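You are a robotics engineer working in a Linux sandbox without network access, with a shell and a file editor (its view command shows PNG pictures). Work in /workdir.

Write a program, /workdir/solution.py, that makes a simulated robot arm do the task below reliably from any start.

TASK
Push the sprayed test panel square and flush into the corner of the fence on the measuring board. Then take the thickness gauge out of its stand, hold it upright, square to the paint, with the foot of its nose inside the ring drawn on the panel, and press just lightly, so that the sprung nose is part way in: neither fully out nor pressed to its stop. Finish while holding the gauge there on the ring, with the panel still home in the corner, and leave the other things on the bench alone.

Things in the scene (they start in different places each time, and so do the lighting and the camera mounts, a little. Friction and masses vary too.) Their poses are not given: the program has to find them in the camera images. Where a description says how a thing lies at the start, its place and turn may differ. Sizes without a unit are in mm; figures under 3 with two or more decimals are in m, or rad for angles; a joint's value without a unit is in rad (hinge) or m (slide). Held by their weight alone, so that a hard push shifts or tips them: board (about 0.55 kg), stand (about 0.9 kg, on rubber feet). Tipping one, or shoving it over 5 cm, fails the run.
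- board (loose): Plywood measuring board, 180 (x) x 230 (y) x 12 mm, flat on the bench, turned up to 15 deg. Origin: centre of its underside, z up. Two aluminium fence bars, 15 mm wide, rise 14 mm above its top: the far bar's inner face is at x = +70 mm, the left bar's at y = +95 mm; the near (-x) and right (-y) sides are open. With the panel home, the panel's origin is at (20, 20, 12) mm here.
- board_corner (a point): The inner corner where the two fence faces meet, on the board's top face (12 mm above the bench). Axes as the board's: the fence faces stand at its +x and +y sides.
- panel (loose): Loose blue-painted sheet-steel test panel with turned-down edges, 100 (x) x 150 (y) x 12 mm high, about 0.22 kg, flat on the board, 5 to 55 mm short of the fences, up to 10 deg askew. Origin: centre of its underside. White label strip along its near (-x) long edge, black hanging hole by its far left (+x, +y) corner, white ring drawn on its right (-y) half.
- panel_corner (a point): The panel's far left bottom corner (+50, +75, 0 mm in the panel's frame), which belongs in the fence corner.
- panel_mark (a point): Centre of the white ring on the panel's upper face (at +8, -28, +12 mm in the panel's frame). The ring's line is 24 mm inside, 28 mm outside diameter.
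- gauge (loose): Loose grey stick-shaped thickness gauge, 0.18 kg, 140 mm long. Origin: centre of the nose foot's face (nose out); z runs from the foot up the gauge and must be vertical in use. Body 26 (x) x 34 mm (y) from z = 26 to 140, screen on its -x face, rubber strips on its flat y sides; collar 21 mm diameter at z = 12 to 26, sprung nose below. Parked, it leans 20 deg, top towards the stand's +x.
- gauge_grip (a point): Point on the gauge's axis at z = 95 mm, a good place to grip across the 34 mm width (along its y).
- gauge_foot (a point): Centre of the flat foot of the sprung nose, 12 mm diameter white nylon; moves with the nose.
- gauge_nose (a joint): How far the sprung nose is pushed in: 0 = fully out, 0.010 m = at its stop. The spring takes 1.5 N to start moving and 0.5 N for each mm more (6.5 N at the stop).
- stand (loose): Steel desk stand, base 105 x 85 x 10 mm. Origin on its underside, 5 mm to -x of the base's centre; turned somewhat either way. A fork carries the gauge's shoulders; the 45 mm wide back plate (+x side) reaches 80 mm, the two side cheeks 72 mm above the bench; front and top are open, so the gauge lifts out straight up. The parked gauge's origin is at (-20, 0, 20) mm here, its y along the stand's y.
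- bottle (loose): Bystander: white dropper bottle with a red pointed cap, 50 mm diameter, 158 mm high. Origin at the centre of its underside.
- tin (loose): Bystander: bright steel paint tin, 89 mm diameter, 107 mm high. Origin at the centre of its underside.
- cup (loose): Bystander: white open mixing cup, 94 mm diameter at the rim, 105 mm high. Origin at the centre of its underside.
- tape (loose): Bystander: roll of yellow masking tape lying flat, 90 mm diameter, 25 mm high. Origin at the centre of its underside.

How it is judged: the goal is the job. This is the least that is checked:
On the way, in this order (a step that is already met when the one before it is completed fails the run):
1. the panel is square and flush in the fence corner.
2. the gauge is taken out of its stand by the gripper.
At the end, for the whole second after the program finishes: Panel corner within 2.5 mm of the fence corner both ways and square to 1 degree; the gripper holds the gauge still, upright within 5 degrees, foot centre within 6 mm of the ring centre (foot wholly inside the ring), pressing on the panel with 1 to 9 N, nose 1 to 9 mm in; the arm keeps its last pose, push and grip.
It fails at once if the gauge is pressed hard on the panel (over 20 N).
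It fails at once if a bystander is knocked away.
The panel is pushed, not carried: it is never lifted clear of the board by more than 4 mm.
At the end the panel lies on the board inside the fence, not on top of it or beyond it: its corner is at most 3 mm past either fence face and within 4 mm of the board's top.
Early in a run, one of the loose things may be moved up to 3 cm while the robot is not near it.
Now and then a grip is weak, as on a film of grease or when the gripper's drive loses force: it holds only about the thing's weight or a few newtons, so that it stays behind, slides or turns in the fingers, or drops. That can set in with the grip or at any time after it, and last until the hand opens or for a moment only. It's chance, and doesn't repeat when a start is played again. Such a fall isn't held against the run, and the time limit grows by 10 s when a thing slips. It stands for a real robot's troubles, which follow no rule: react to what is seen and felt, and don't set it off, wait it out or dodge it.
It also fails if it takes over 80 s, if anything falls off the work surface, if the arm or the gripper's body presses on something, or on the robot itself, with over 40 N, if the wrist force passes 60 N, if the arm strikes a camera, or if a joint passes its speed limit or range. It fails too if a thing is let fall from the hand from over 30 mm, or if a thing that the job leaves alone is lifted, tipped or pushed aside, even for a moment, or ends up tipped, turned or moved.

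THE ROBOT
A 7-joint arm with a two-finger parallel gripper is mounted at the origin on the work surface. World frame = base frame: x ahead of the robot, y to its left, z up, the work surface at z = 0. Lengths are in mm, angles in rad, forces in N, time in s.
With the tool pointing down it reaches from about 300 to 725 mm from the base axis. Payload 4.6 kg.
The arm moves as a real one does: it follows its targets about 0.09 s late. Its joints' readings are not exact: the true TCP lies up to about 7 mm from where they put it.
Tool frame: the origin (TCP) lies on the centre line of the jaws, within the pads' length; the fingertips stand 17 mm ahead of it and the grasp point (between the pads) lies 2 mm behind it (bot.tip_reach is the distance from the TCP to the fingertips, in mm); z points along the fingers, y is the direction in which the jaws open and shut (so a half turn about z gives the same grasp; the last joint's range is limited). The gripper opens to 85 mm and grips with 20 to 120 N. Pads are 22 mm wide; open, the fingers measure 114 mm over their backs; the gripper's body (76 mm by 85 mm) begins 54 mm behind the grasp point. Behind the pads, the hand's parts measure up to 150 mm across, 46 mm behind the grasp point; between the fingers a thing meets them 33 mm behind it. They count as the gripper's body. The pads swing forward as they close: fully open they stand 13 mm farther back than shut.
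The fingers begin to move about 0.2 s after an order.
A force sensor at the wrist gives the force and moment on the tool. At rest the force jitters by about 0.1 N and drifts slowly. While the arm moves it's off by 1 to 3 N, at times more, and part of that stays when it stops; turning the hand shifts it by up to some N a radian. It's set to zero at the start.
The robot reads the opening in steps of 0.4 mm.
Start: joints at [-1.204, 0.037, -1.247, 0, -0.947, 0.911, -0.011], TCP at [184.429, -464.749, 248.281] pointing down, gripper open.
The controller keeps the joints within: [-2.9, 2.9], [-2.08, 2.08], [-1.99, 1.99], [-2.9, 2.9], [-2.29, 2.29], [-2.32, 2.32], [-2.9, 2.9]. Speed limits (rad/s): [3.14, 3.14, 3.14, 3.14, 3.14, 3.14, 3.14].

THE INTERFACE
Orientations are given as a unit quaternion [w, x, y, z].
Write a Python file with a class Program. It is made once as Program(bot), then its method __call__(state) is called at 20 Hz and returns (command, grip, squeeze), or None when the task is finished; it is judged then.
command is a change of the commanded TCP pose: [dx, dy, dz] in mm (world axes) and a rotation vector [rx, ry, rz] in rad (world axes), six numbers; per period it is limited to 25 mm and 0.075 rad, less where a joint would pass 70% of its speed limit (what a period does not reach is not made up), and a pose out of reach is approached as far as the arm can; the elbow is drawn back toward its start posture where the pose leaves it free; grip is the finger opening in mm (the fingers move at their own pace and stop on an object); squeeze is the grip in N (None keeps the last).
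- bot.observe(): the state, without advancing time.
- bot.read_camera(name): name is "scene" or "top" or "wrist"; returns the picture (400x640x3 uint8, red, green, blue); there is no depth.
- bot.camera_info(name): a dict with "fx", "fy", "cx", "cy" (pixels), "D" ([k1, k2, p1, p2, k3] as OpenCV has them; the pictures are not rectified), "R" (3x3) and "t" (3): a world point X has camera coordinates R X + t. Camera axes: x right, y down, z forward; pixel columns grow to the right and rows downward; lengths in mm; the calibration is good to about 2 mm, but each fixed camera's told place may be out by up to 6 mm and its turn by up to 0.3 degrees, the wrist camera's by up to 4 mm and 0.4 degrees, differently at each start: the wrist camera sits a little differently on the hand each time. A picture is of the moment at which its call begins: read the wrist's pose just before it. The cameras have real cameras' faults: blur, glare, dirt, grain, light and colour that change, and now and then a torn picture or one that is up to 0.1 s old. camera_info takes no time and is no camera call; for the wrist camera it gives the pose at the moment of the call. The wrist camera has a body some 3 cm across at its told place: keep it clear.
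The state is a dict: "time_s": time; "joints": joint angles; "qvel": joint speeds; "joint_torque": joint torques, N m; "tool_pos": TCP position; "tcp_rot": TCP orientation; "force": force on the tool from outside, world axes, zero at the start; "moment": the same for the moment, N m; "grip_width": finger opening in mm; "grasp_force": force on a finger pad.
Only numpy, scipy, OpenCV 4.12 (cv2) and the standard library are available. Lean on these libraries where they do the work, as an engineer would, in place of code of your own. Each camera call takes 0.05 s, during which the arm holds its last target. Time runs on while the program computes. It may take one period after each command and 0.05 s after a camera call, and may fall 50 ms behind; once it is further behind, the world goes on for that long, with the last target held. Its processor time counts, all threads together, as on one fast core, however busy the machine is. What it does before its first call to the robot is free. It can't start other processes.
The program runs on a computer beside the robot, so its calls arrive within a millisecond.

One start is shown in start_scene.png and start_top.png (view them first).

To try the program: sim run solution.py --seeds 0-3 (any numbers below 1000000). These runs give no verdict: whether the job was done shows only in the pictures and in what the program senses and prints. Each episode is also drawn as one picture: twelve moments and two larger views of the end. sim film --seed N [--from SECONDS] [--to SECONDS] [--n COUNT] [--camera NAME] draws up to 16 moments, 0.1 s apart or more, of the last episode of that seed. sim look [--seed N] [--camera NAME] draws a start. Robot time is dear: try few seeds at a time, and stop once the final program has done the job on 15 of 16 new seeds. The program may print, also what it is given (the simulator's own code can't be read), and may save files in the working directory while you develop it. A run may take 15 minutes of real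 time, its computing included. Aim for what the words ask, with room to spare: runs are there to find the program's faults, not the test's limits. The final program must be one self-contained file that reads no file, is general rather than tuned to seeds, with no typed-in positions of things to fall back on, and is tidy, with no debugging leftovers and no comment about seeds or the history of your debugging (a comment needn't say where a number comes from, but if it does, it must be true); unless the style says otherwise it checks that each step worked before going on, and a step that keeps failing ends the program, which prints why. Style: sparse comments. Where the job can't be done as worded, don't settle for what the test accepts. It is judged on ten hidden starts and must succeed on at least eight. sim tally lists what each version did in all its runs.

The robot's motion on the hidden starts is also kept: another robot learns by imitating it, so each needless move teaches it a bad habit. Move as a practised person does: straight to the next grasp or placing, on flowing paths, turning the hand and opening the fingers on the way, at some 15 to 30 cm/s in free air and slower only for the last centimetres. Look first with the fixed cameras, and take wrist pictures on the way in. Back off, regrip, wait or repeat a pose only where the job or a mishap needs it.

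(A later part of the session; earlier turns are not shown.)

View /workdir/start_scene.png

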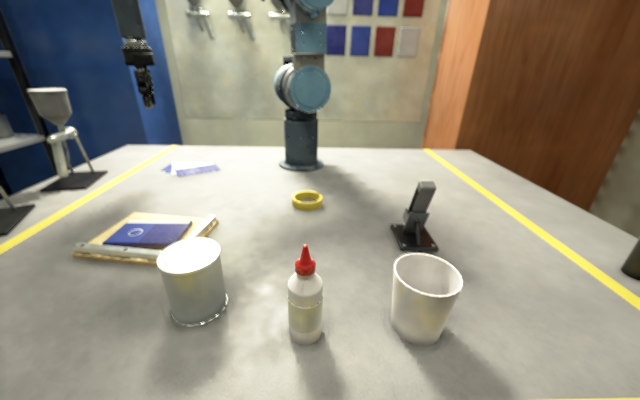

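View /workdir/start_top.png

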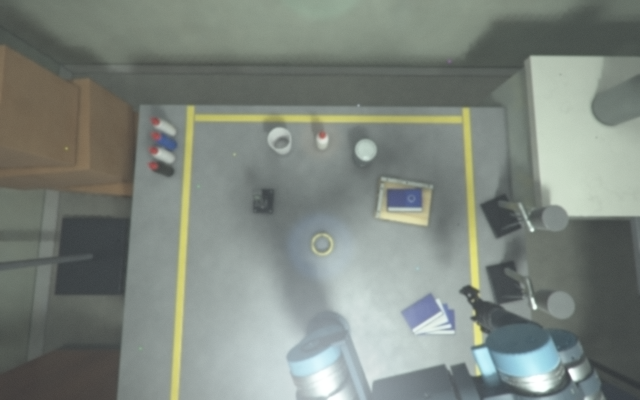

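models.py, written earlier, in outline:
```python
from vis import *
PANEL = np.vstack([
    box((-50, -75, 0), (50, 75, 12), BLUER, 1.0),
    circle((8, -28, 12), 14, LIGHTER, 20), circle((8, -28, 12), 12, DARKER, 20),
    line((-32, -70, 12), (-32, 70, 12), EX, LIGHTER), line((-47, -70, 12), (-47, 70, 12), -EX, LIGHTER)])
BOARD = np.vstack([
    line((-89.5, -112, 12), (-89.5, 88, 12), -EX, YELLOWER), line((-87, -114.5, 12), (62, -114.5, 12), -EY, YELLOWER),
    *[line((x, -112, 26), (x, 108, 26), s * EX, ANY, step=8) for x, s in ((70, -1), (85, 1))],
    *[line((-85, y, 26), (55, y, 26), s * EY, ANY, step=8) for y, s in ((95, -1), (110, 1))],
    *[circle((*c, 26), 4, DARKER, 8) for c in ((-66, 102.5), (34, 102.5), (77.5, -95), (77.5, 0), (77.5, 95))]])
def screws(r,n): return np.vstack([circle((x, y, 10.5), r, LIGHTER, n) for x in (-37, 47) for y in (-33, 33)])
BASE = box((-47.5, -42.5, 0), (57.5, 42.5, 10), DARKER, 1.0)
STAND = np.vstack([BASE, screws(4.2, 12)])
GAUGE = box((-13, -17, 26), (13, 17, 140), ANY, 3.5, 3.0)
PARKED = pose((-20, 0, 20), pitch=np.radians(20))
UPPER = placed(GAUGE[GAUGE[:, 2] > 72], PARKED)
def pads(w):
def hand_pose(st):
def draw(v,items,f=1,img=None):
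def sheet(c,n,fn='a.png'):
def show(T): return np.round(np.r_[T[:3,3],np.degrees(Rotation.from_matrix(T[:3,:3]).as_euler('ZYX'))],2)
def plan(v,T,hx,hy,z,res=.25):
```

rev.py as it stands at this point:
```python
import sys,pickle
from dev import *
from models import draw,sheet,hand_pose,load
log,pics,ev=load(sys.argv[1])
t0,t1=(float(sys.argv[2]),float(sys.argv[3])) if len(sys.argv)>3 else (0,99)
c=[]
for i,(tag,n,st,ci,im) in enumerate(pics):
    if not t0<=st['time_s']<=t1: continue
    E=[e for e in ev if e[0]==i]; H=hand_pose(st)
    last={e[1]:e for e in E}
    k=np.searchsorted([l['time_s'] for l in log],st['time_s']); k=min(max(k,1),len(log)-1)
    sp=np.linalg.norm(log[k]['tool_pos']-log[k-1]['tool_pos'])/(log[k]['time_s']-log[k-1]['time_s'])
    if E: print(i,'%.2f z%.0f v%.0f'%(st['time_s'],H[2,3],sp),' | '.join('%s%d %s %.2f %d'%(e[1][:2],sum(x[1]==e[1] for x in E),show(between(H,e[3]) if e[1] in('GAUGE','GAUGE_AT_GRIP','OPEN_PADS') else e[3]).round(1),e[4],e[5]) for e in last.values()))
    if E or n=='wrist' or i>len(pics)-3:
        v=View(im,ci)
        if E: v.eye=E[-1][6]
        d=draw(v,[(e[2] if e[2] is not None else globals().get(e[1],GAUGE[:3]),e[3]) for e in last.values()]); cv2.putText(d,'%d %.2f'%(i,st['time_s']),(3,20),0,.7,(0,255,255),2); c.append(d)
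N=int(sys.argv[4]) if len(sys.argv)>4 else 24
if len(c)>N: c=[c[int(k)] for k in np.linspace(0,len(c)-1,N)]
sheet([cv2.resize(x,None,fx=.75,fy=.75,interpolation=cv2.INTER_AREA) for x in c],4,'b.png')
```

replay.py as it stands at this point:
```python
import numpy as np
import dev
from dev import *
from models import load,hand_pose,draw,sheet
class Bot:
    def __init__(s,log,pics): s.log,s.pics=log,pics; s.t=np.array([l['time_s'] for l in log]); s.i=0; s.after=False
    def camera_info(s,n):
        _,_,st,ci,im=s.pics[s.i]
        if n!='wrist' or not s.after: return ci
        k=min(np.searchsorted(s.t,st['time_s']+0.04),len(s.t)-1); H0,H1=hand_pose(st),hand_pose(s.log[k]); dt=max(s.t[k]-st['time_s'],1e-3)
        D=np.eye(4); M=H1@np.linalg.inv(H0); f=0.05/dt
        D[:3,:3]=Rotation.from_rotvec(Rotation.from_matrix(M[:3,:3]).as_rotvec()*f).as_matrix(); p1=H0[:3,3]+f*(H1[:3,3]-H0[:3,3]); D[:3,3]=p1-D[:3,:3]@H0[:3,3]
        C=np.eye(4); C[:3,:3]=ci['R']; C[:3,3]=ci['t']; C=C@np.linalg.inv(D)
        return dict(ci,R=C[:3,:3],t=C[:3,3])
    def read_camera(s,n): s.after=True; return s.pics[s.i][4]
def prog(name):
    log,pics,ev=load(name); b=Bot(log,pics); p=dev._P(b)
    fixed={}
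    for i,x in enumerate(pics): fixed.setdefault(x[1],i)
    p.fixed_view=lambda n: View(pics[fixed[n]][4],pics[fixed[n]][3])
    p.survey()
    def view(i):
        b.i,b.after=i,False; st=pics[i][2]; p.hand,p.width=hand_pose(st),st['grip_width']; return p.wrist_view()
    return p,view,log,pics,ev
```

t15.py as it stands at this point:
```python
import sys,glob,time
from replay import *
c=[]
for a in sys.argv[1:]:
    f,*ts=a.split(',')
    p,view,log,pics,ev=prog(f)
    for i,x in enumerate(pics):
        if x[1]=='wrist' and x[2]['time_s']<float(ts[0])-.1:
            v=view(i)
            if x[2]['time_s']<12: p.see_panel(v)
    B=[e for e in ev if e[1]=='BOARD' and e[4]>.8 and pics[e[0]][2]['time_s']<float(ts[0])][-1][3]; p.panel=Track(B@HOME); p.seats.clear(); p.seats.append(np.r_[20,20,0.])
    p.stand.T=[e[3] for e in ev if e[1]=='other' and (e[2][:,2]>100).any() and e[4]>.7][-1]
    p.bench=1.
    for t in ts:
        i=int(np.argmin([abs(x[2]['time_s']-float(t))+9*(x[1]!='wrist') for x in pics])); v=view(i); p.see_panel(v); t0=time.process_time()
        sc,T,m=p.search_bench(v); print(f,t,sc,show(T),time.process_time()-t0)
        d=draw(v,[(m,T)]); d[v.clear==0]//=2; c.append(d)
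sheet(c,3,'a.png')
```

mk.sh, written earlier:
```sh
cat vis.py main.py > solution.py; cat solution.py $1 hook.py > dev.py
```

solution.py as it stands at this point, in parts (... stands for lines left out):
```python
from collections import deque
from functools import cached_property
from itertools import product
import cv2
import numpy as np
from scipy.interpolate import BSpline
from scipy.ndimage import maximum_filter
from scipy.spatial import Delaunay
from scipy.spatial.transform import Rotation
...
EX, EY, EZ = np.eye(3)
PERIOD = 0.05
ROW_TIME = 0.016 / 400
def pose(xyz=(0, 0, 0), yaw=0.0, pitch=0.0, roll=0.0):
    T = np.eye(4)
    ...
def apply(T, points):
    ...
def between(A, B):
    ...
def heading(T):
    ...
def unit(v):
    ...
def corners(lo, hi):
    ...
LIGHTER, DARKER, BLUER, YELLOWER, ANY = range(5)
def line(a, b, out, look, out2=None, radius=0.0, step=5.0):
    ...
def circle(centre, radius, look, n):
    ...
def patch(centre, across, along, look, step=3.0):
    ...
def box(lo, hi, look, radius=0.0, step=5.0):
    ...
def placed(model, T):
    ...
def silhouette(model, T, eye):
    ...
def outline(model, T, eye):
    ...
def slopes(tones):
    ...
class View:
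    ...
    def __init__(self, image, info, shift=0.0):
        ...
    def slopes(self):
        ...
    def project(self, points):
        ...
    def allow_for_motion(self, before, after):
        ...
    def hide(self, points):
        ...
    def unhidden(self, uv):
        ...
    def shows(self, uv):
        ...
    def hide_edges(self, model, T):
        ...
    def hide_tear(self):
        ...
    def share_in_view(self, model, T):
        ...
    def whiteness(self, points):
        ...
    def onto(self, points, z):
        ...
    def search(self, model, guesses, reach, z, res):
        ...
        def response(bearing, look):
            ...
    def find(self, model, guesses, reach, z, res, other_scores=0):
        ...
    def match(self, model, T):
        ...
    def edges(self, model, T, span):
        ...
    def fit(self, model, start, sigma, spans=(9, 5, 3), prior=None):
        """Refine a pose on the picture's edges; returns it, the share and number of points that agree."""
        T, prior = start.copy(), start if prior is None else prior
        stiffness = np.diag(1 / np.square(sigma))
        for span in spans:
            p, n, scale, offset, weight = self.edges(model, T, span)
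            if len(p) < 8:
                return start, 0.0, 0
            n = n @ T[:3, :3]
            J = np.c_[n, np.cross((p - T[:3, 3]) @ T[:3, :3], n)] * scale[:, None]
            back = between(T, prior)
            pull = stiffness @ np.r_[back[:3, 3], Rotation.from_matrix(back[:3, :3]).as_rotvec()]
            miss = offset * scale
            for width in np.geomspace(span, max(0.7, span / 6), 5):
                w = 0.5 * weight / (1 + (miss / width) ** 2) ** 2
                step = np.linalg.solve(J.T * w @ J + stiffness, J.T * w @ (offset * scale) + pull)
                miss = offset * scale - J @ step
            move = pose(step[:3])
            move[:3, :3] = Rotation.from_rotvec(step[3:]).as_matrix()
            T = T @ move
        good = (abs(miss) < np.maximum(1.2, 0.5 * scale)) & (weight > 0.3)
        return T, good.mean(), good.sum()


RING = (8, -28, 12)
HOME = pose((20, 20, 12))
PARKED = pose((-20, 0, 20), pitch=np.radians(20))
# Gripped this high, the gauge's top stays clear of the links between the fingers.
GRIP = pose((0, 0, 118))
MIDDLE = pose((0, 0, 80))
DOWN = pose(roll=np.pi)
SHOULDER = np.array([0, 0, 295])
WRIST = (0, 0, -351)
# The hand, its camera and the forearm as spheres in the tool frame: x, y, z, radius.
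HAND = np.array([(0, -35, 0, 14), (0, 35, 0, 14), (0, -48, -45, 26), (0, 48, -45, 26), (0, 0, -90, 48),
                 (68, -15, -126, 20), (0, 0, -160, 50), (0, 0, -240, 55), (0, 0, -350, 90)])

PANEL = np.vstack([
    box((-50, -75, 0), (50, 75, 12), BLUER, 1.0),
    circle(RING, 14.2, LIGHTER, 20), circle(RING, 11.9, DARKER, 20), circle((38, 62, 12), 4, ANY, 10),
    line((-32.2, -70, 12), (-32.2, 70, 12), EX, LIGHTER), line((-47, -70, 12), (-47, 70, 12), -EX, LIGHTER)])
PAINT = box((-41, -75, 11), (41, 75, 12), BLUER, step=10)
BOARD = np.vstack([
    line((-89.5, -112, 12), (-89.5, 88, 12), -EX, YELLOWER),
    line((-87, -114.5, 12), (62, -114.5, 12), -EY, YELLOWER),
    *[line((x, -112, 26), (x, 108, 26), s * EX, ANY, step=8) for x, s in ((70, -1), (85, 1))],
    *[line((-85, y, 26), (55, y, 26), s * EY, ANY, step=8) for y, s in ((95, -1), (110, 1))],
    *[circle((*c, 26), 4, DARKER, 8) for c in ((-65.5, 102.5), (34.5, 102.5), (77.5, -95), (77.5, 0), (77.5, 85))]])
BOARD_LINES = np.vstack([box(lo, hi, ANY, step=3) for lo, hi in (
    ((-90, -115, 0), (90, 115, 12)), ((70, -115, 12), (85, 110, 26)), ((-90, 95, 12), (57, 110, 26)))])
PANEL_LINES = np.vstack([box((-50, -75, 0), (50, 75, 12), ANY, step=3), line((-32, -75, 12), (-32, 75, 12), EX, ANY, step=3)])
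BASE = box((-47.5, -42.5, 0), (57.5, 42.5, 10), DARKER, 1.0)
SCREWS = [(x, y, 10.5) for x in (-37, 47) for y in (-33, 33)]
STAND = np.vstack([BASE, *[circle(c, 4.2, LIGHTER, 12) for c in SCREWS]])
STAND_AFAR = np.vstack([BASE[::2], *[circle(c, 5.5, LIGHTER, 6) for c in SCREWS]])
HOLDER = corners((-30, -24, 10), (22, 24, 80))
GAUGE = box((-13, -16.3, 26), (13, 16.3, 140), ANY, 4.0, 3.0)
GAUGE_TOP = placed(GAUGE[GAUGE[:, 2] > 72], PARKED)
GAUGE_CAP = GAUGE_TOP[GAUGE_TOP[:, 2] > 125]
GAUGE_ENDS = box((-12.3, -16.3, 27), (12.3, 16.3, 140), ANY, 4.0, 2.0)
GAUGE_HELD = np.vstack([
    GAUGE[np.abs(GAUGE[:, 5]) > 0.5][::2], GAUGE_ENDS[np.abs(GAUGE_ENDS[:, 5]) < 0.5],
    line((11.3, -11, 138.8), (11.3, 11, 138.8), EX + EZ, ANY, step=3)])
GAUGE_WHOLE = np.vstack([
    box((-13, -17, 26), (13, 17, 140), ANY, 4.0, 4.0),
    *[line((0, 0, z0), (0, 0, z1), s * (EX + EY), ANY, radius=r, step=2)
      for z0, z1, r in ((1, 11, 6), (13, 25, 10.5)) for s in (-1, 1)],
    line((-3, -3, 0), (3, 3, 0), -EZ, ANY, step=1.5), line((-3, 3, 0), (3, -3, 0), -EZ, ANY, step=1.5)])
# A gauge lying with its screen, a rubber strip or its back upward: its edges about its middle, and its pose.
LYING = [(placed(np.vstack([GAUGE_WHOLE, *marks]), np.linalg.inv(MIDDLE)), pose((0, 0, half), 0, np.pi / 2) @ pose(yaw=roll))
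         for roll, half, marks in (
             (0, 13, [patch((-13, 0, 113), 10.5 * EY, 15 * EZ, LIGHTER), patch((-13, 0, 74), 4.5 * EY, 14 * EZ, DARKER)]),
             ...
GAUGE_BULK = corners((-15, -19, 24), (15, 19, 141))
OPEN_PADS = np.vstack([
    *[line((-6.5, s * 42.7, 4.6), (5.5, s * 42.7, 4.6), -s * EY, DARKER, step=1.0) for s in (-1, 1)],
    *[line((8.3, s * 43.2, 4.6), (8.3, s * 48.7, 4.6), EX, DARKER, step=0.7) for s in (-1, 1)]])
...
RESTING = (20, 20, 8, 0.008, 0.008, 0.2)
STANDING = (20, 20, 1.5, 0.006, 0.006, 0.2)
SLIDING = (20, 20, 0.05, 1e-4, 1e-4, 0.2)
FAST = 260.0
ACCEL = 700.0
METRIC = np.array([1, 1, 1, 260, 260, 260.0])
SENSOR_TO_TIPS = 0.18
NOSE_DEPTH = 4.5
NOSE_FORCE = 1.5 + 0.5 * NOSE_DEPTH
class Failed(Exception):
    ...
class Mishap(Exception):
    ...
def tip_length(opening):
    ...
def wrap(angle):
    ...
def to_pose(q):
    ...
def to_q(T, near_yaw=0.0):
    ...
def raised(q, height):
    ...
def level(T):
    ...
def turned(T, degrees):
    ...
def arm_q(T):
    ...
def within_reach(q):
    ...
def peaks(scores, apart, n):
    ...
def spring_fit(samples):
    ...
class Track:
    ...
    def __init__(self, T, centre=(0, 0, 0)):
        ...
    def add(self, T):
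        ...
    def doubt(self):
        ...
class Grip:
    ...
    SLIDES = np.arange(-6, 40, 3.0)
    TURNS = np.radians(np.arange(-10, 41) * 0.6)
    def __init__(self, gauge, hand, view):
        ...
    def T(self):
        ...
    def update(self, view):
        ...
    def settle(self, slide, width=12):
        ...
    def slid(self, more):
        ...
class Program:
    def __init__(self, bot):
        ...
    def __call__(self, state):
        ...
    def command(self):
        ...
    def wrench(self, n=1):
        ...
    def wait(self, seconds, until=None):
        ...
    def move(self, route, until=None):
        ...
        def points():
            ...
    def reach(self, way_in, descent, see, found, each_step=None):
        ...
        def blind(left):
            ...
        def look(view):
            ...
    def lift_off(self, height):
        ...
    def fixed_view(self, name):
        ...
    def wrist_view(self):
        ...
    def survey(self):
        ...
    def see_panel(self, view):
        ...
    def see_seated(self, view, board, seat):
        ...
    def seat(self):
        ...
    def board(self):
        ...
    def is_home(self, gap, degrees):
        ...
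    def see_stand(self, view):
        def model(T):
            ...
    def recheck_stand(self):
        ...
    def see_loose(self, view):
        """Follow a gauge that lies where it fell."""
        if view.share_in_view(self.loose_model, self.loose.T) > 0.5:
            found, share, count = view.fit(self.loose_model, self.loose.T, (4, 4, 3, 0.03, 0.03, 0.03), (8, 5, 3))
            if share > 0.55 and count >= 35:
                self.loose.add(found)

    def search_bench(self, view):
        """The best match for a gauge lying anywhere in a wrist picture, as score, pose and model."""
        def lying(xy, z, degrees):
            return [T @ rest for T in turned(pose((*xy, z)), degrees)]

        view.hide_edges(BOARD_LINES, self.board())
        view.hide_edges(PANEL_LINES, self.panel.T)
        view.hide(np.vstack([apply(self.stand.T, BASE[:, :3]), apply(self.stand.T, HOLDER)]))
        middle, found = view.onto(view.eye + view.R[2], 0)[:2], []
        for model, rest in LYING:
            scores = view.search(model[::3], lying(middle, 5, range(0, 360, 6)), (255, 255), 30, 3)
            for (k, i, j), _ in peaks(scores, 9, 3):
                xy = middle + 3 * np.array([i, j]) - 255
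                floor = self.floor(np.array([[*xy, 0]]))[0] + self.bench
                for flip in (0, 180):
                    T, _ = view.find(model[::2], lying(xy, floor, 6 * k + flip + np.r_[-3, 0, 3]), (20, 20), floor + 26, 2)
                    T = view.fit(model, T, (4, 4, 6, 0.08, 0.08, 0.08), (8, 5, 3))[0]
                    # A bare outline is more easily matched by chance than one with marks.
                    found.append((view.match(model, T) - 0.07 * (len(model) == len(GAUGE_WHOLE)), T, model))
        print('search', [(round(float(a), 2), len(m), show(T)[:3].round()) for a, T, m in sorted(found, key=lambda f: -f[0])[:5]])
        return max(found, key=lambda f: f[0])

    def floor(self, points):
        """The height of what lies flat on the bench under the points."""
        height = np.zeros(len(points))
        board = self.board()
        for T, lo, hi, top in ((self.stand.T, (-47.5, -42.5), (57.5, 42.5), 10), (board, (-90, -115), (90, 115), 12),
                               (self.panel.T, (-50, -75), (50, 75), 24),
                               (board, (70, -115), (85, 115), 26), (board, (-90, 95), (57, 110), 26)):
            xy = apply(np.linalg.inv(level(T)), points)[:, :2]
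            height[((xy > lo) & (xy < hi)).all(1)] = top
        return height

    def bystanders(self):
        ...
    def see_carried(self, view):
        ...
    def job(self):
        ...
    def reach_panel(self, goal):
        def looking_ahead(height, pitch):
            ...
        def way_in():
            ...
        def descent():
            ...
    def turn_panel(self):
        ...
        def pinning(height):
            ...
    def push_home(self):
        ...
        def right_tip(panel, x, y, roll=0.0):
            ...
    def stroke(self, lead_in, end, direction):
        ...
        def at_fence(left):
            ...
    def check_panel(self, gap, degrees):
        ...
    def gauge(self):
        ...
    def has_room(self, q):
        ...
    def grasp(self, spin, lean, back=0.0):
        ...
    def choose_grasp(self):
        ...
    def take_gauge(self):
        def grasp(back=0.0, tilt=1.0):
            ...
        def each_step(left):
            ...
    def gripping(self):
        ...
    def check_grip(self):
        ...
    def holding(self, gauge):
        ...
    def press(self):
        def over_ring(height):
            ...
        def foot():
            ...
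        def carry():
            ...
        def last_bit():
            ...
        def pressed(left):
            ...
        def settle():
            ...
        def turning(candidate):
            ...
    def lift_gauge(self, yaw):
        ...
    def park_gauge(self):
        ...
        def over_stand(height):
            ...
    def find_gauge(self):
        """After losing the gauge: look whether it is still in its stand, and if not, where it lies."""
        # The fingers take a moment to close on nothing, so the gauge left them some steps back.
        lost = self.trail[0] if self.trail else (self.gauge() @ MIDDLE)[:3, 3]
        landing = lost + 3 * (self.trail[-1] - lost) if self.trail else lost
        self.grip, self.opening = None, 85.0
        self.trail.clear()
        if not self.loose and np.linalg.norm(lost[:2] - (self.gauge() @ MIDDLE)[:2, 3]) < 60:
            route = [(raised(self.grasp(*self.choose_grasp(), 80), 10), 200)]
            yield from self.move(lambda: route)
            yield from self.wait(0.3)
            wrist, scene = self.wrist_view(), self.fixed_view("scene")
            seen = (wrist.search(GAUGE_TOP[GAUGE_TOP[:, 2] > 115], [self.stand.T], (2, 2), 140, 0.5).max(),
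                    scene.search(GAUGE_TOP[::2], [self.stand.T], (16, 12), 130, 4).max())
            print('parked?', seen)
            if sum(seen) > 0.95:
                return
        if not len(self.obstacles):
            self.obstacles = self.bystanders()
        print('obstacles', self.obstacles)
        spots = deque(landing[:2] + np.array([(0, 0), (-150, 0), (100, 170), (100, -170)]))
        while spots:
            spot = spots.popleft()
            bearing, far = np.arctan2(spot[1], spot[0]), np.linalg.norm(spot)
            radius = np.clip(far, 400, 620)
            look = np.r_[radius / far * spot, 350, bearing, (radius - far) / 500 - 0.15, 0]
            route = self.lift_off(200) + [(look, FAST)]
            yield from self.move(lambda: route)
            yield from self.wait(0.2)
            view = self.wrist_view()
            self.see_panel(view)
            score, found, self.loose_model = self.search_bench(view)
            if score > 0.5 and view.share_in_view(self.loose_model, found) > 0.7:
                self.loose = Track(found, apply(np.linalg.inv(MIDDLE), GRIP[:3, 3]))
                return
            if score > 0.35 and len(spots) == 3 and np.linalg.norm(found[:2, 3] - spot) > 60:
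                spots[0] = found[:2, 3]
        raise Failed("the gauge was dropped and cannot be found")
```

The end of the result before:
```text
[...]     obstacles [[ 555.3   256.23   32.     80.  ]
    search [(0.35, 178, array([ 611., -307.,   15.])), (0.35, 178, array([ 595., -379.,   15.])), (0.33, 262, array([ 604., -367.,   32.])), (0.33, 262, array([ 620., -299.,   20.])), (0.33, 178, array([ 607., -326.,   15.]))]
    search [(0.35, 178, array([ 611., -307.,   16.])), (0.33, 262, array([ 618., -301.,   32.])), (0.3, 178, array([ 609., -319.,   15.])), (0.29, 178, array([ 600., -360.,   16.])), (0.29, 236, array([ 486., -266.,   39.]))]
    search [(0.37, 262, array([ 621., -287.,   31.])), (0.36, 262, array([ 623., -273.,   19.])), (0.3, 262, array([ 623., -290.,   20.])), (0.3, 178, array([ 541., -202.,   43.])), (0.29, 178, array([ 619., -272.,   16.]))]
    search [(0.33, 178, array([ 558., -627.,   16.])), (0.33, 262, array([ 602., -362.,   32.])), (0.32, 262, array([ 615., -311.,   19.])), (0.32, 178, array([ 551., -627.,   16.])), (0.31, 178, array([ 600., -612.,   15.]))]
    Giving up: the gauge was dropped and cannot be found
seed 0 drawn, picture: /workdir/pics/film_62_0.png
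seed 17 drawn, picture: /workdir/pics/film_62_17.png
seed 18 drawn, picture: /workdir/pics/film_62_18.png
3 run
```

```bash
cd /workdir && python - <<'EOF'
from models import *
c=[]
for n,t0 in (('3242',12.),('3983',13.9)):
    log,pics,ev=load(n)
    L=[x for x in pics if x[2]['time_s']>t0]; L=L[:-2]+L[-1:]
    for x in L:
        im=x[4][...,::-1].copy(); cv2.putText(im,'%s %.2f'%(n,x[2]['time_s']),(3,20),0,.7,(0,255,255),2); c.append(im)
sheet(c,3,'a.png')
EOF
python rev.py 4922 16 26 16 | cut -c1-100 | head -30
```

View /workdir/a.png

View /workdir/pics/film_62_17.png

```text
49 17.30 z218 v133 ot1 [576.2  99.9  15.  161.    1.1  89.8] 0.71 71
50 17.45 z199 v133 ot1 [575.5  99.2  13.9 161.1   1.2  90.4] 0.70 78
51 17.60 z180 v131 ot1 [575.1  98.7  13.6 161.2   1.6  91.2] 0.64 82
52 17.75 z161 v132 ot1 [575.   98.7  14.  161.2   1.7  91.8] 0.70 101
53 17.90 z142 v134 ot1 [574.9  98.8  14.3 161.1   1.8  92.3] 0.67 114
54 18.05 z122 v129 ot1 [575.1  99.1  15.  161.    2.5  91.6] 0.74 132
55 18.20 z105 v83 ot1 [574.8  99.8  15.6 160.8   1.5  91.1] 0.66 122
56 18.35 z91 v116 ot1 [574.6 100.9  16.2 160.8   0.6  90.5] 0.64 122
57 18.50 z68 v139 ot1 [574.5 101.6  16.6 160.9   0.4  90.2] 0.57 108
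58 18.65 z50 v95 ot1 [574.4 104.2  17.5 160.9  -1.5  89.8] 0.64 121
73 21.50 z214 v41 ot2 [534.4 300.9  12.7  -3.4  -0.1   0.1] 0.81 52 | BO1 [513.2 280.6   0.6  -3.5  
74 21.65 z219 v36 ot2 [534.2 299.2  12.5  -3.3   0.    0. ] 0.77 89 | BO1 [513.3 280.    0.5  -3.5  
75 21.80 z225 v27 PA1 [534.2 299.1  11.2  -3.6  -0.    0. ] 0.80 134
76 21.95 z230 v31 ot2 [534.6 297.7  13.   -3.8  -0.4   0.1] 0.82 119 | BO1 [513.6 278.6   0.9  -3.8 
77 22.10 z235 v94 ot2 [534.4 297.6  11.9  -3.8  -0.    0. ] 0.72 23 | BO1 [513.4 278.6  -0.1  -3.8  
78 22.25 z237 v161 ot2 [533.9 297.4  12.   -4.   -0.1   0. ] 0.70 31 | BO1 [512.9 278.3  -0.1  -3.9 
85 23.80 z138 v11 ot2 [532.8 297.   12.4  -3.8  -0.   -0. ] 0.68 13 | BO1 [511.7 277.9   0.4  -3.9  
86 23.95 z137 v1 ot2 [532.8 297.   12.3  -3.8  -0.   -0. ] 0.68 13 | BO1 [511.8 277.9   0.3  -3.8  -
```

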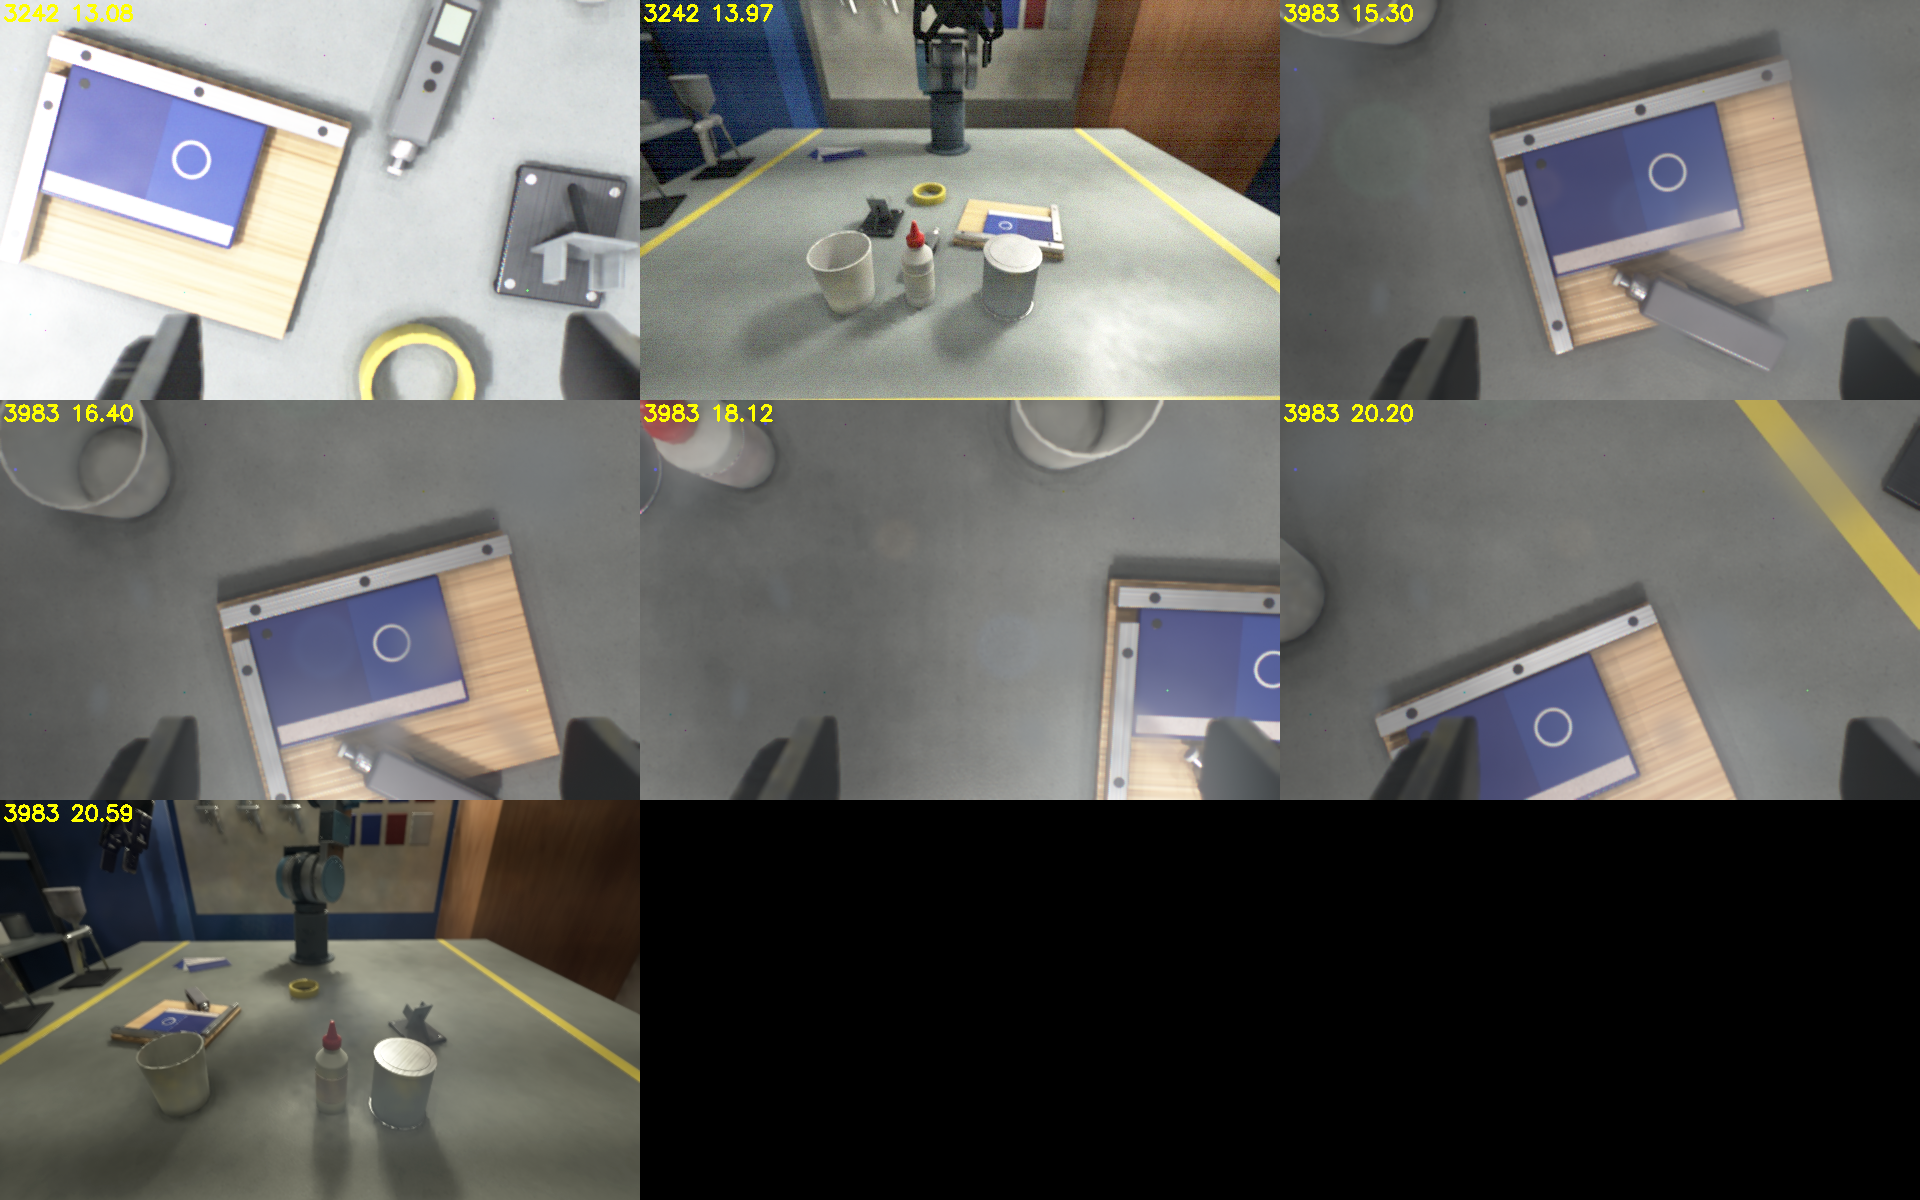

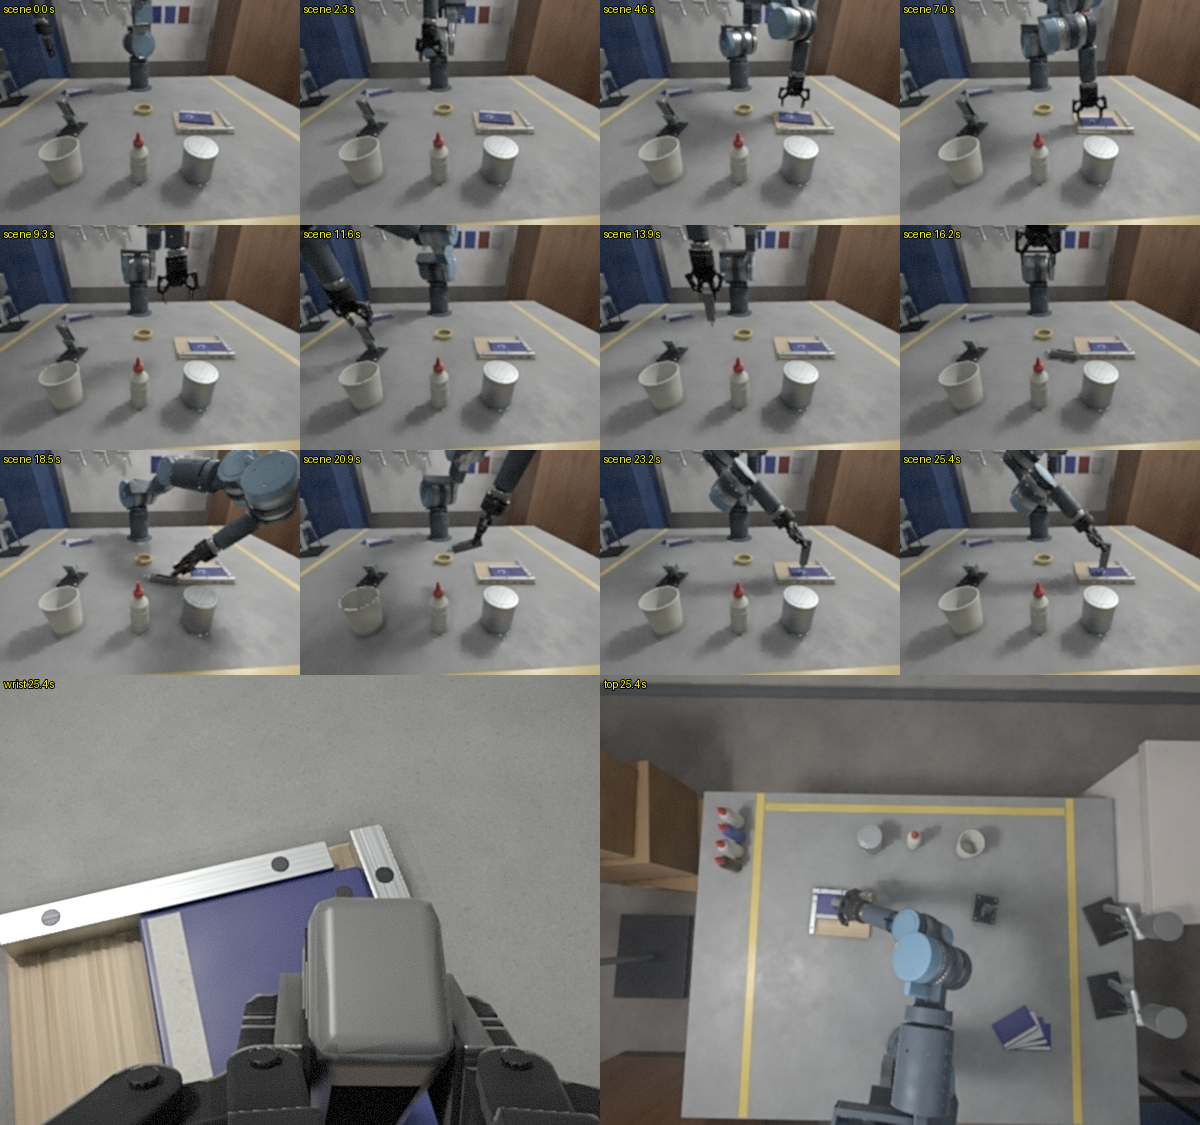

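```bash
cd /workdir && cat > t17.py <<'EOF'
from replay import *
p,view,log,pics,ev=prog('3983')
for i,x in enumerate(pics):
    if x[1]=='wrist' and x[2]['time_s']<5: view(i)
i=int(np.argmin([abs(x[2]['time_s']-15.3) for x in pics])); v=view(i)
def bp(u,z):
    n=(np.array(u)-v.centre)/v.focal; r=n.copy()
    for _ in range(5): r=n/(1+v.k1*(r@r))
    return v.onto(v.eye+v.R.T@np.r_[r,1],z)
a,b=bp((338,278),30),bp((492,350),20); print(a,b,np.linalg.norm(a-b))
m,rest=LYING[2]; d=unit(b-a); T=pose(a+d*80,np.arctan2(d[1],d[0]))@rest; T[2,3]=25
T2,s,c=v.fit(m,T,(4,4,6,.08,.08,.08),(8,5,3)); print(show(T2),s,c,v.match(m,T2))
yaw=np.degrees(np.arctan2(d[1],d[0]))
middle=v.onto(v.eye+v.R[2],0)[:2]
g=[X@rest for X in turned(pose((*middle,5)),range(0,360,6))]
B=[e for e in ev if e[1]=='BOARD' and e[4]>.8][-1][3]
v.hide_edges(BOARD_LINES,B); v.hide_edges(PANEL_LINES,B@HOME); print(v.match(m,T2))
for sub in (3,2):
  sc=v.search(m[::sub],g,(255,255),30,3)
  print([(middle+3*np.array([i,j])-255,k*6,round(float(s),2)) for (k,i,j),s in peaks(sc,9,12)],yaw)
cv2.imwrite('a.png',draw(v,[(m,T2)],2))
EOF
python t17.py
```

View /workdir/a.png

```text
[ 487.94 -254.28   30.  ] [ 378.76 -335.66   20.  ] 136.5432408509741
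[ 426.04 -301.7    22.71 -102.    -85.89  139.95] 0.7452830188679245 79 0.765861594588807
0.7277639043903772
[(array([ 604.68, -337.03]), np.int64(78), 0.68), (array([ 424.68, -301.03]), np.int64(216), 0.66), (array([ 595.68, -376.03]), np.int64(258), 0.65), (array([ 616.68, -280.03]), np.int64(78), 0.65), (array([ 610.68, -307.03]), np.int64(78), 0.65), (array([ 586.68, -220.03]), np.int64(342), 0.58), (array([ 445.68, -286.03]), np.int64(228), 0.57), (array([ 532.68, -283.03]), np.int64(78), 0.57), (array([ 574.68, -310.03]), np.int64(258), 0.56), (array([ 496.68, -304.03]), np.int64(264), 0.56), (array([ 478.68, -292.03]), np.int64(258), 0.56), (array([ 496.68, -283.03]), np.int64(258), 0.55)] -143.30008756978725
[(array([ 595.68, -376.03]), np.int64(258), 0.68), (array([ 598.68, -322.03]), np.int64(258), 0.66), (array([ 610.68, -307.03]), np.int64(78), 0.65), (array([ 616.68, -280.03]), np.int64(78), 0.65), (array([ 604.68, -337.03]), np.int64(78), 0.65), (array([ 424.68, -301.03]), np.int64(216), 0.64), (array([ 499.68, -277.03]), np.int64(78), 0.58), (array([ 532.68, -283.03]), np.int64(78), 0.56), (array([ 496.68, -304.03]), np.int64(264), 0.56), (array([ 478.68, -328.03]), np.int64(78), 0.55), (array([ 574.68, -310.03]), np.int64(258), 0.55), (array([ 577.68, -292.03]), np.int64(78), 0.54)] -143.30008756978725
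```

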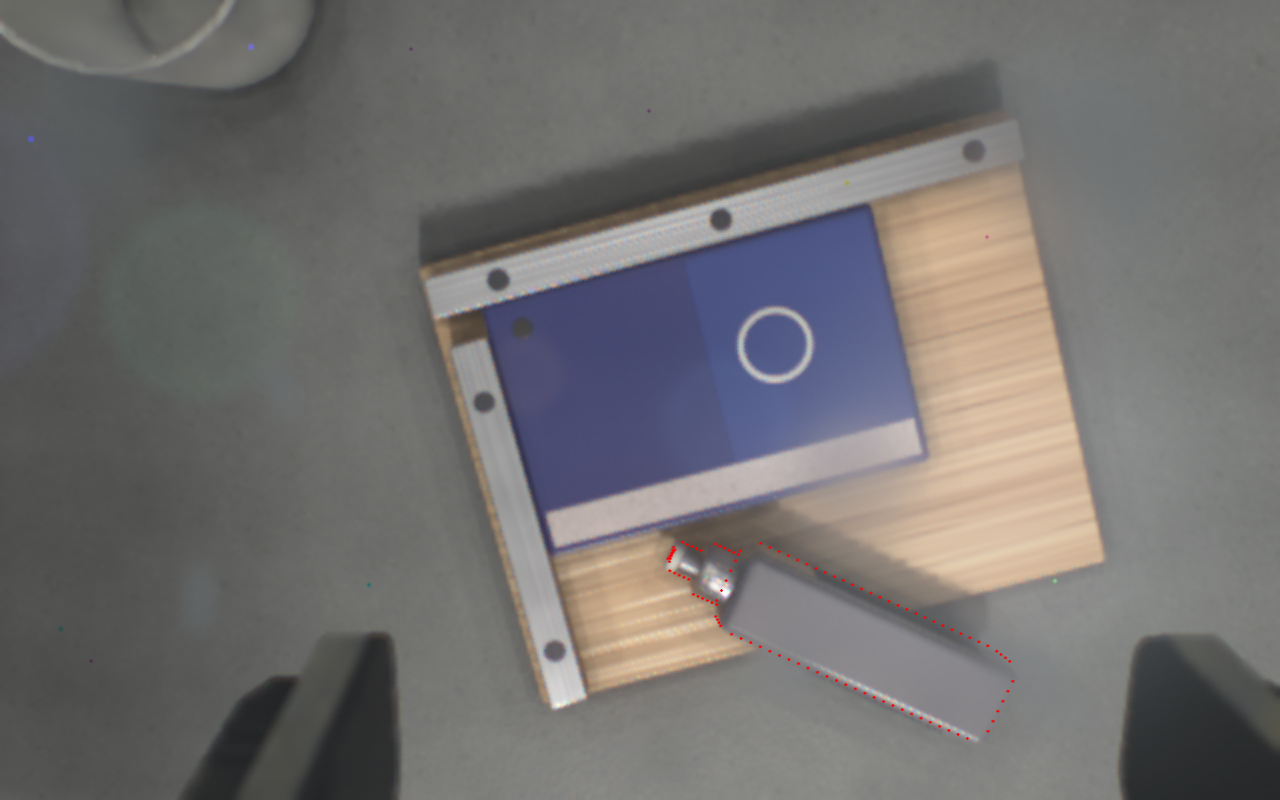

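```bash
cd /workdir && python - <<'EOF'
s=open('main.py').read()
def rep(a,b,n=1):
    global s
    assert s.count(a)==n,(a,s.count(a))
    s=s.replace(a,b)
rep("patch((-13, 0, 74), 4.5 * EY, 14 * EZ, DARKER)]),","\n                      *[placed(circle((0, 0, 0), 4.6, DARKER, 10), pose((-13, 0, z), 0, np.pi / 2)) for z in (66, 80)]]),")
s=s.replace("LIGHTER), \n","LIGHTER),\n")
i,j=s.index("    def search_bench"),s.index("        print('search'")
s=s[:i]+'''    def search_bench(self, view):
        """The best match for a gauge lying anywhere in a wrist picture, as score, pose and model."""
        view.hide_edges(BOARD_LINES, self.board())
        view.hide_edges(PANEL_LINES, self.panel.T)
        view.hide(np.vstack([apply(self.stand.T, BASE[:, :3]), apply(self.stand.T, HOLDER)]))
        middle, found = view.onto(view.eye + view.R[2], 5), []
        guesses = turned(pose(middle), range(0, 360, 6))
        for model, rest in LYING:
            scores = view.search(model[::3], [T @ rest for T in guesses], (255, 255), 30, 3)
            for (k, i, j), _ in peaks(scores, 9, 12):
                spot = middle + (3 * i - 255, 3 * j - 255, 0)
                start = pose(view.onto(spot, self.floor(spot[None])[0] + self.bench), heading(guesses[k]))
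                for T in (start, start @ pose((6, 0, 0), np.pi)):
                    T = view.fit(model, T @ rest, (4, 4, 6, 0.08, 0.08, 0.08), (8, 5, 3))[0]
                    # A bare outline is more easily matched by chance than one with marks.
                    found.append((view.match(model, T) - 0.07 * (len(model) == len(GAUGE_WHOLE)), T, model))
'''+s[j:]
open('main.py','w').write(s)
EOF
sh mk.sh x_drop.py;python t15.py 3983,15.3,16.4,18.12 3242,13.08 4922,15.3
```

View /workdir/a.png

```text
search [(0.66, 178, array([ 423., -302.,   14.])), (0.53, 232, array([ 423., -302.,   14.])), (0.41, 178, array([ 419., -305.,   14.])), (0.37, 232, array([ 420., -305.,   15.])), (0.36, 262, array([ 617., -297.,   18.]))]
3983 15.3 0.6559722029654798 [ 423.32 -301.71   14.03  -34.98  -88.89   73.43] 0.8199210850000003
search [(0.4, 178, array([ 613., -300.,   14.])), (0.38, 262, array([ 461., -305.,   30.])), (0.37, 178, array([ 614., -295.,   14.])), (0.34, 178, array([ 608., -321.,   14.])), (0.33, 262, array([ 615., -298.,   30.]))]
3983 16.4 0.4022288356819149 [ 612.7  -299.71   13.94  -40.84  -89.86  -62.15] 0.770095414
search [(0.37, 262, array([ 620., -286.,   31.])), (0.35, 262, array([ 626., -262.,   18.])), (0.31, 262, array([ 626., -257.,   18.])), (0.3, 262, array([ 620., -287.,   30.])), (0.29, 178, array([ 616., -290.,   14.]))]
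3983 18.12 0.3658718531701652 [ 619.83 -285.96   30.65  -11.71   -5.02   90.48] 0.8073039509999997
search [(0.65, 232, array([664., -26.,  12.])), (0.57, 178, array([665., -22.,  16.])), (0.41, 178, array([667., -23.,  17.])), (0.41, 262, array([649., -44.,  18.])), (0.39, 178, array([620.,  87.,  39.]))]
3242 13.08 0.6493721190660604 [664.07 -26.31  11.77  53.07  88.62  70.03] 0.8042007140000003
search [(0.76, 262, array([580., 103.,  14.])), (0.66, 262, array([583., 111.,  14.])), (0.56, 262, array([596.,  84.,  17.])), (0.54, 262, array([593.,  78.,  17.])), (0.53, 178, array([584.,  86.,  15.]))]
4922 15.3 0.7553347452999346 [579.93 103.26  13.89 160.68   1.38  87.96] 0.840059536
```

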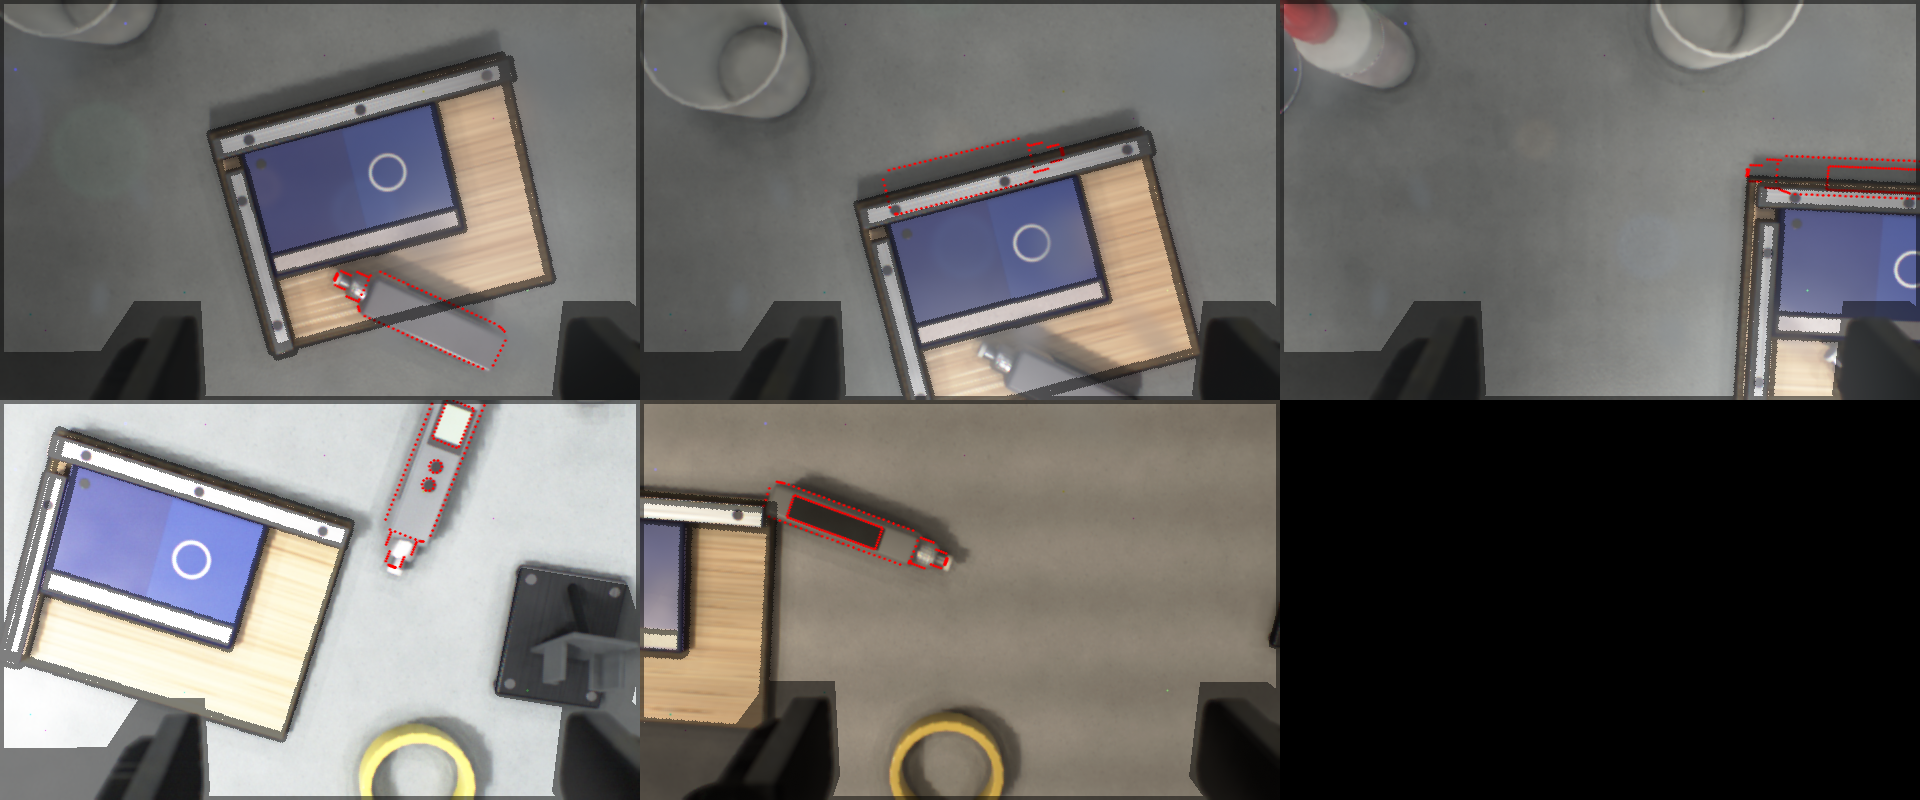

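```bash
cd /workdir && python - <<'EOF'
s=open('main.py').read()
def rep(a,b,n=1):
    global s
    assert s.count(a)==n,(a,s.count(a))
    s=s.replace(a,b)
rep('''                spot = middle + (3 * i - 255, 3 * j - 255, 0)
                start = pose(view.onto(spot, self.floor(spot[None])[0] + self.bench), heading(guesses[k]))
''','''                start = self.laid_down(pose((3 * i - 255, 3 * j - 255, 0)) @ guesses[k])
''')
rep('''    def floor(self''','''    def laid_down(self, T):
        """T lowered and tilted onto what lies under the gauge's body."""
        along, slopes = np.arange(-54, 60, 3), np.linspace(-0.35, 0.35, 71)
        floor = self.floor(apply(T, np.outer(along, EX)))
        middle = (floor - np.outer(slopes, along)).max(1)
        return pose((*T[:2, 3], self.bench + middle.min()), heading(T), -slopes[middle.argmin()])

    def floor(self''')
rep('''        while spots:
            spot = spots.popleft()
''','''        for _ in range(len(spots)):
            spot = spots.popleft()
''')
rep('''            if score > 0.35 and len(spots) == 3 and np.linalg.norm(found[:2, 3] - spot) > 60:
                spots[0] = found[:2, 3]
''','''            if score > 0.42 and np.linalg.norm(found[:2, 3] - spot) > 60:
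                spots.appendleft(found[:2, 3])
''')
open('main.py','w').write(s)
EOF
sed -i 's/slopes = np.arange(-54/tilts = np.arange(-54/; s/np.outer(slopes, along)/np.outer(tilts, along)/; s/-slopes\[middle.argmin/-tilts[middle.argmin/' main.py
echo '{"default":[1.3,0.2,38],"3242":[0.35,0.2,38],"1656":[3.3,0.2,38],"3983":[2.4,0.2,38],"2413":[0.6,0.06,34.5],"3487":[1.0,0.06,34.2]}' > x.json; sh mk.sh x_drop.py; sim run dev.py --seeds 0,18,20,21,23 | grep -v "felt\|recheck\|  \[ *[0-9]\|  seat \["
```

```text
seed 0: ran (17.26 s, 1.76 s of it while the program computed)
  peaks (forces smoothed over 0.04 s; joint_speed as a share of its limit): {'wrist_N': 6.94, 'joint_speed': 0.33}
  printed:
    /workdir/d/r_3242
    lean 0.0 0.0 seats [20.5  20.3   0.   20.6  20.53  0.   20.65 21.26  0.  ]
    emulated loss at 10.8833 [ 553.38 -144.78  154.45]
    At 11.2 s the gauge is not in the fingers.
    parked? (np.float32(0.18451475), np.float32(0.15392467))
    obstacles [[ 533.07 -142.88   32.     80.  ]
    search [(0.5, 232, array([ 408., -131.,   16.])), (0.5, 262, array([ 431., -152.,   19.])), (0.48, 262, array([ 426., -152.,   20.])), (0.45, 232, array([ 395., -128.,   18.])), (0.41, 262, array([ 402., -127.,   20.]))]
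    search [(0.65, 232, array([ 409., -127.,   14.])), (0.59, 262, array([ 420., -152.,   20.])), (0.57, 178, array([ 399., -133.,   14.])), (0.55, 262, array([ 401., -128.,   20.])), (0.55, 232, array([ 391., -129.,   12.]))]
    Giving up: the gauge is where the hand cannot take it
seed 18: ran (26.96 s, 1.06 s of it while the program computed)
  peaks (forces smoothed over 0.04 s; joint_speed as a share of its limit): {'wrist_N': 15.5, 'joint_speed': 0.5}
  printed:
    /workdir/d/r_3983
    lean 4.0 0.0 seats [19.91 20.08 -0.01 19.85 19.82 -0.01 19.63 19.89 -0.  ]
    emulated loss at 13.3917 [ 544.02 -124.    234.37]
    At 13.7 s the gauge is not in the fingers.
    obstacles [[ 555.18  256.16   32.     80.  ]
    search [(0.6, 262, array([ 575., -349.,   42.])), (0.55, 262, array([ 573., -360.,   43.])), (0.38, 232, array([ 580., -318.,   38.])), (0.35, 262, array([ 583., -313.,   46.])), (0.34, 178, array([ 578., -320.,   39.]))]
    lean -62.0 90.0 seats [19.63 19.89 -0.   19.66 19.91 -0.01 19.9  19.89 -0.  ]
    seats [19.63 19.89 -0.   19.66 19.91 -0.01 19.9  19.89 -0.  ] grip (2, np.int64(13)) (2, 10) False
    press 2.5 2.834188249940324 [ 0.15  0.77 -0.72] 0.6214840349222667
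seed 20: ran (32.84 s, 2.09 s of it while the program computed)
  peaks (forces smoothed over 0.04 s; joint_speed as a share of its limit): {'wrist_N': 8.55, 'joint_speed': 0.42}
  printed:
    /workdir/d/r_1656
    lean 0.0 0.0 seats [19.88 20.16 -0.   19.97 19.98 -0.   19.93 19.96 -0.  ]
    emulated loss at 13.9 [ 619.17 -292.91  173.97]
    At 14.2 s the gauge is not in the fingers.
    obstacles [[ 482.17  178.99   32.     80.  ]
    search [(0.52, 262, array([ 538., -335.,   30.])), (0.51, 262, array([ 562., -286.,   44.])), (0.46, 262, array([ 561., -264.,   44.])), (0.39, 232, array([ 559., -340.,   27.])), (0.38, 262, array([ 537., -342.,   31.]))]
    At 21.6 s the wrist camera does not find what it came for.
    At 24.1 s the wrist camera does not find what it came for.
    At 26.6 s the wrist camera does not find what it came for.
    At 29.0 s the wrist camera does not find what it came for.
    At 31.4 s the wrist camera does not find what it came for.
    Giving up: too many mishaps
seed 21: ran (15.83 s, 0.18 s of it while the program computed)
  peaks (forces smoothed over 0.04 s; joint_speed as a share of its limit): {'wrist_N': 4.45, 'joint_speed': 0.38}
  printed:
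    /workdir/d/r_3487
    lean 10.0 0.0 seats [19.61 20.02 -0.   20.09 20.44 -0.   20.08 20.87 -0.  ]
    emulated loss at 11.6333 [ 614.57 -194.54  232.16]
    seats [20.11 20.41 -0.   19.98 20.24 -0.   19.98 20.29 -0.  ] grip (np.int64(6), np.int64(14)) (np.int64(6), np.int64(14)) True
    press 13.25 3.443089171337572 [-2.07  0.03 -2.69] 1.1308641227202716
seed 23: ran (16.99 s, 0.24 s of it while the program computed)
  peaks (forces smoothed over 0.04 s; joint_speed as a share of its limit): {'wrist_N': 4.13, 'joint_speed': 0.39}
  printed:
    /workdir/d/r_2413
    lean 0.0 0.0 seats [20.12 19.86 -0.   20.36 20.25 -0.   20.42 21.05 -0.  ]
    seats [20.57 20.79 -0.   20.56 20.72 -0.   20.36 20.63 -0.  ] grip (2, np.int64(10)) (2, 10) False
    press -1.25 4.465666373068491 [ 0.46 -0.11 -5.87] 0.05221350658659925
seed 0 drawn, picture: /workdir/pics/film_67_0.png
seed 18 drawn, picture: /workdir/pics/film_67_18.png
seed 20 drawn, picture: /workdir/pics/film_67_20.png
seed 21 drawn, picture: /workdir/pics/film_67_21.png
seed 23 drawn, picture: /workdir/pics/film_67_23.png
5 run
```

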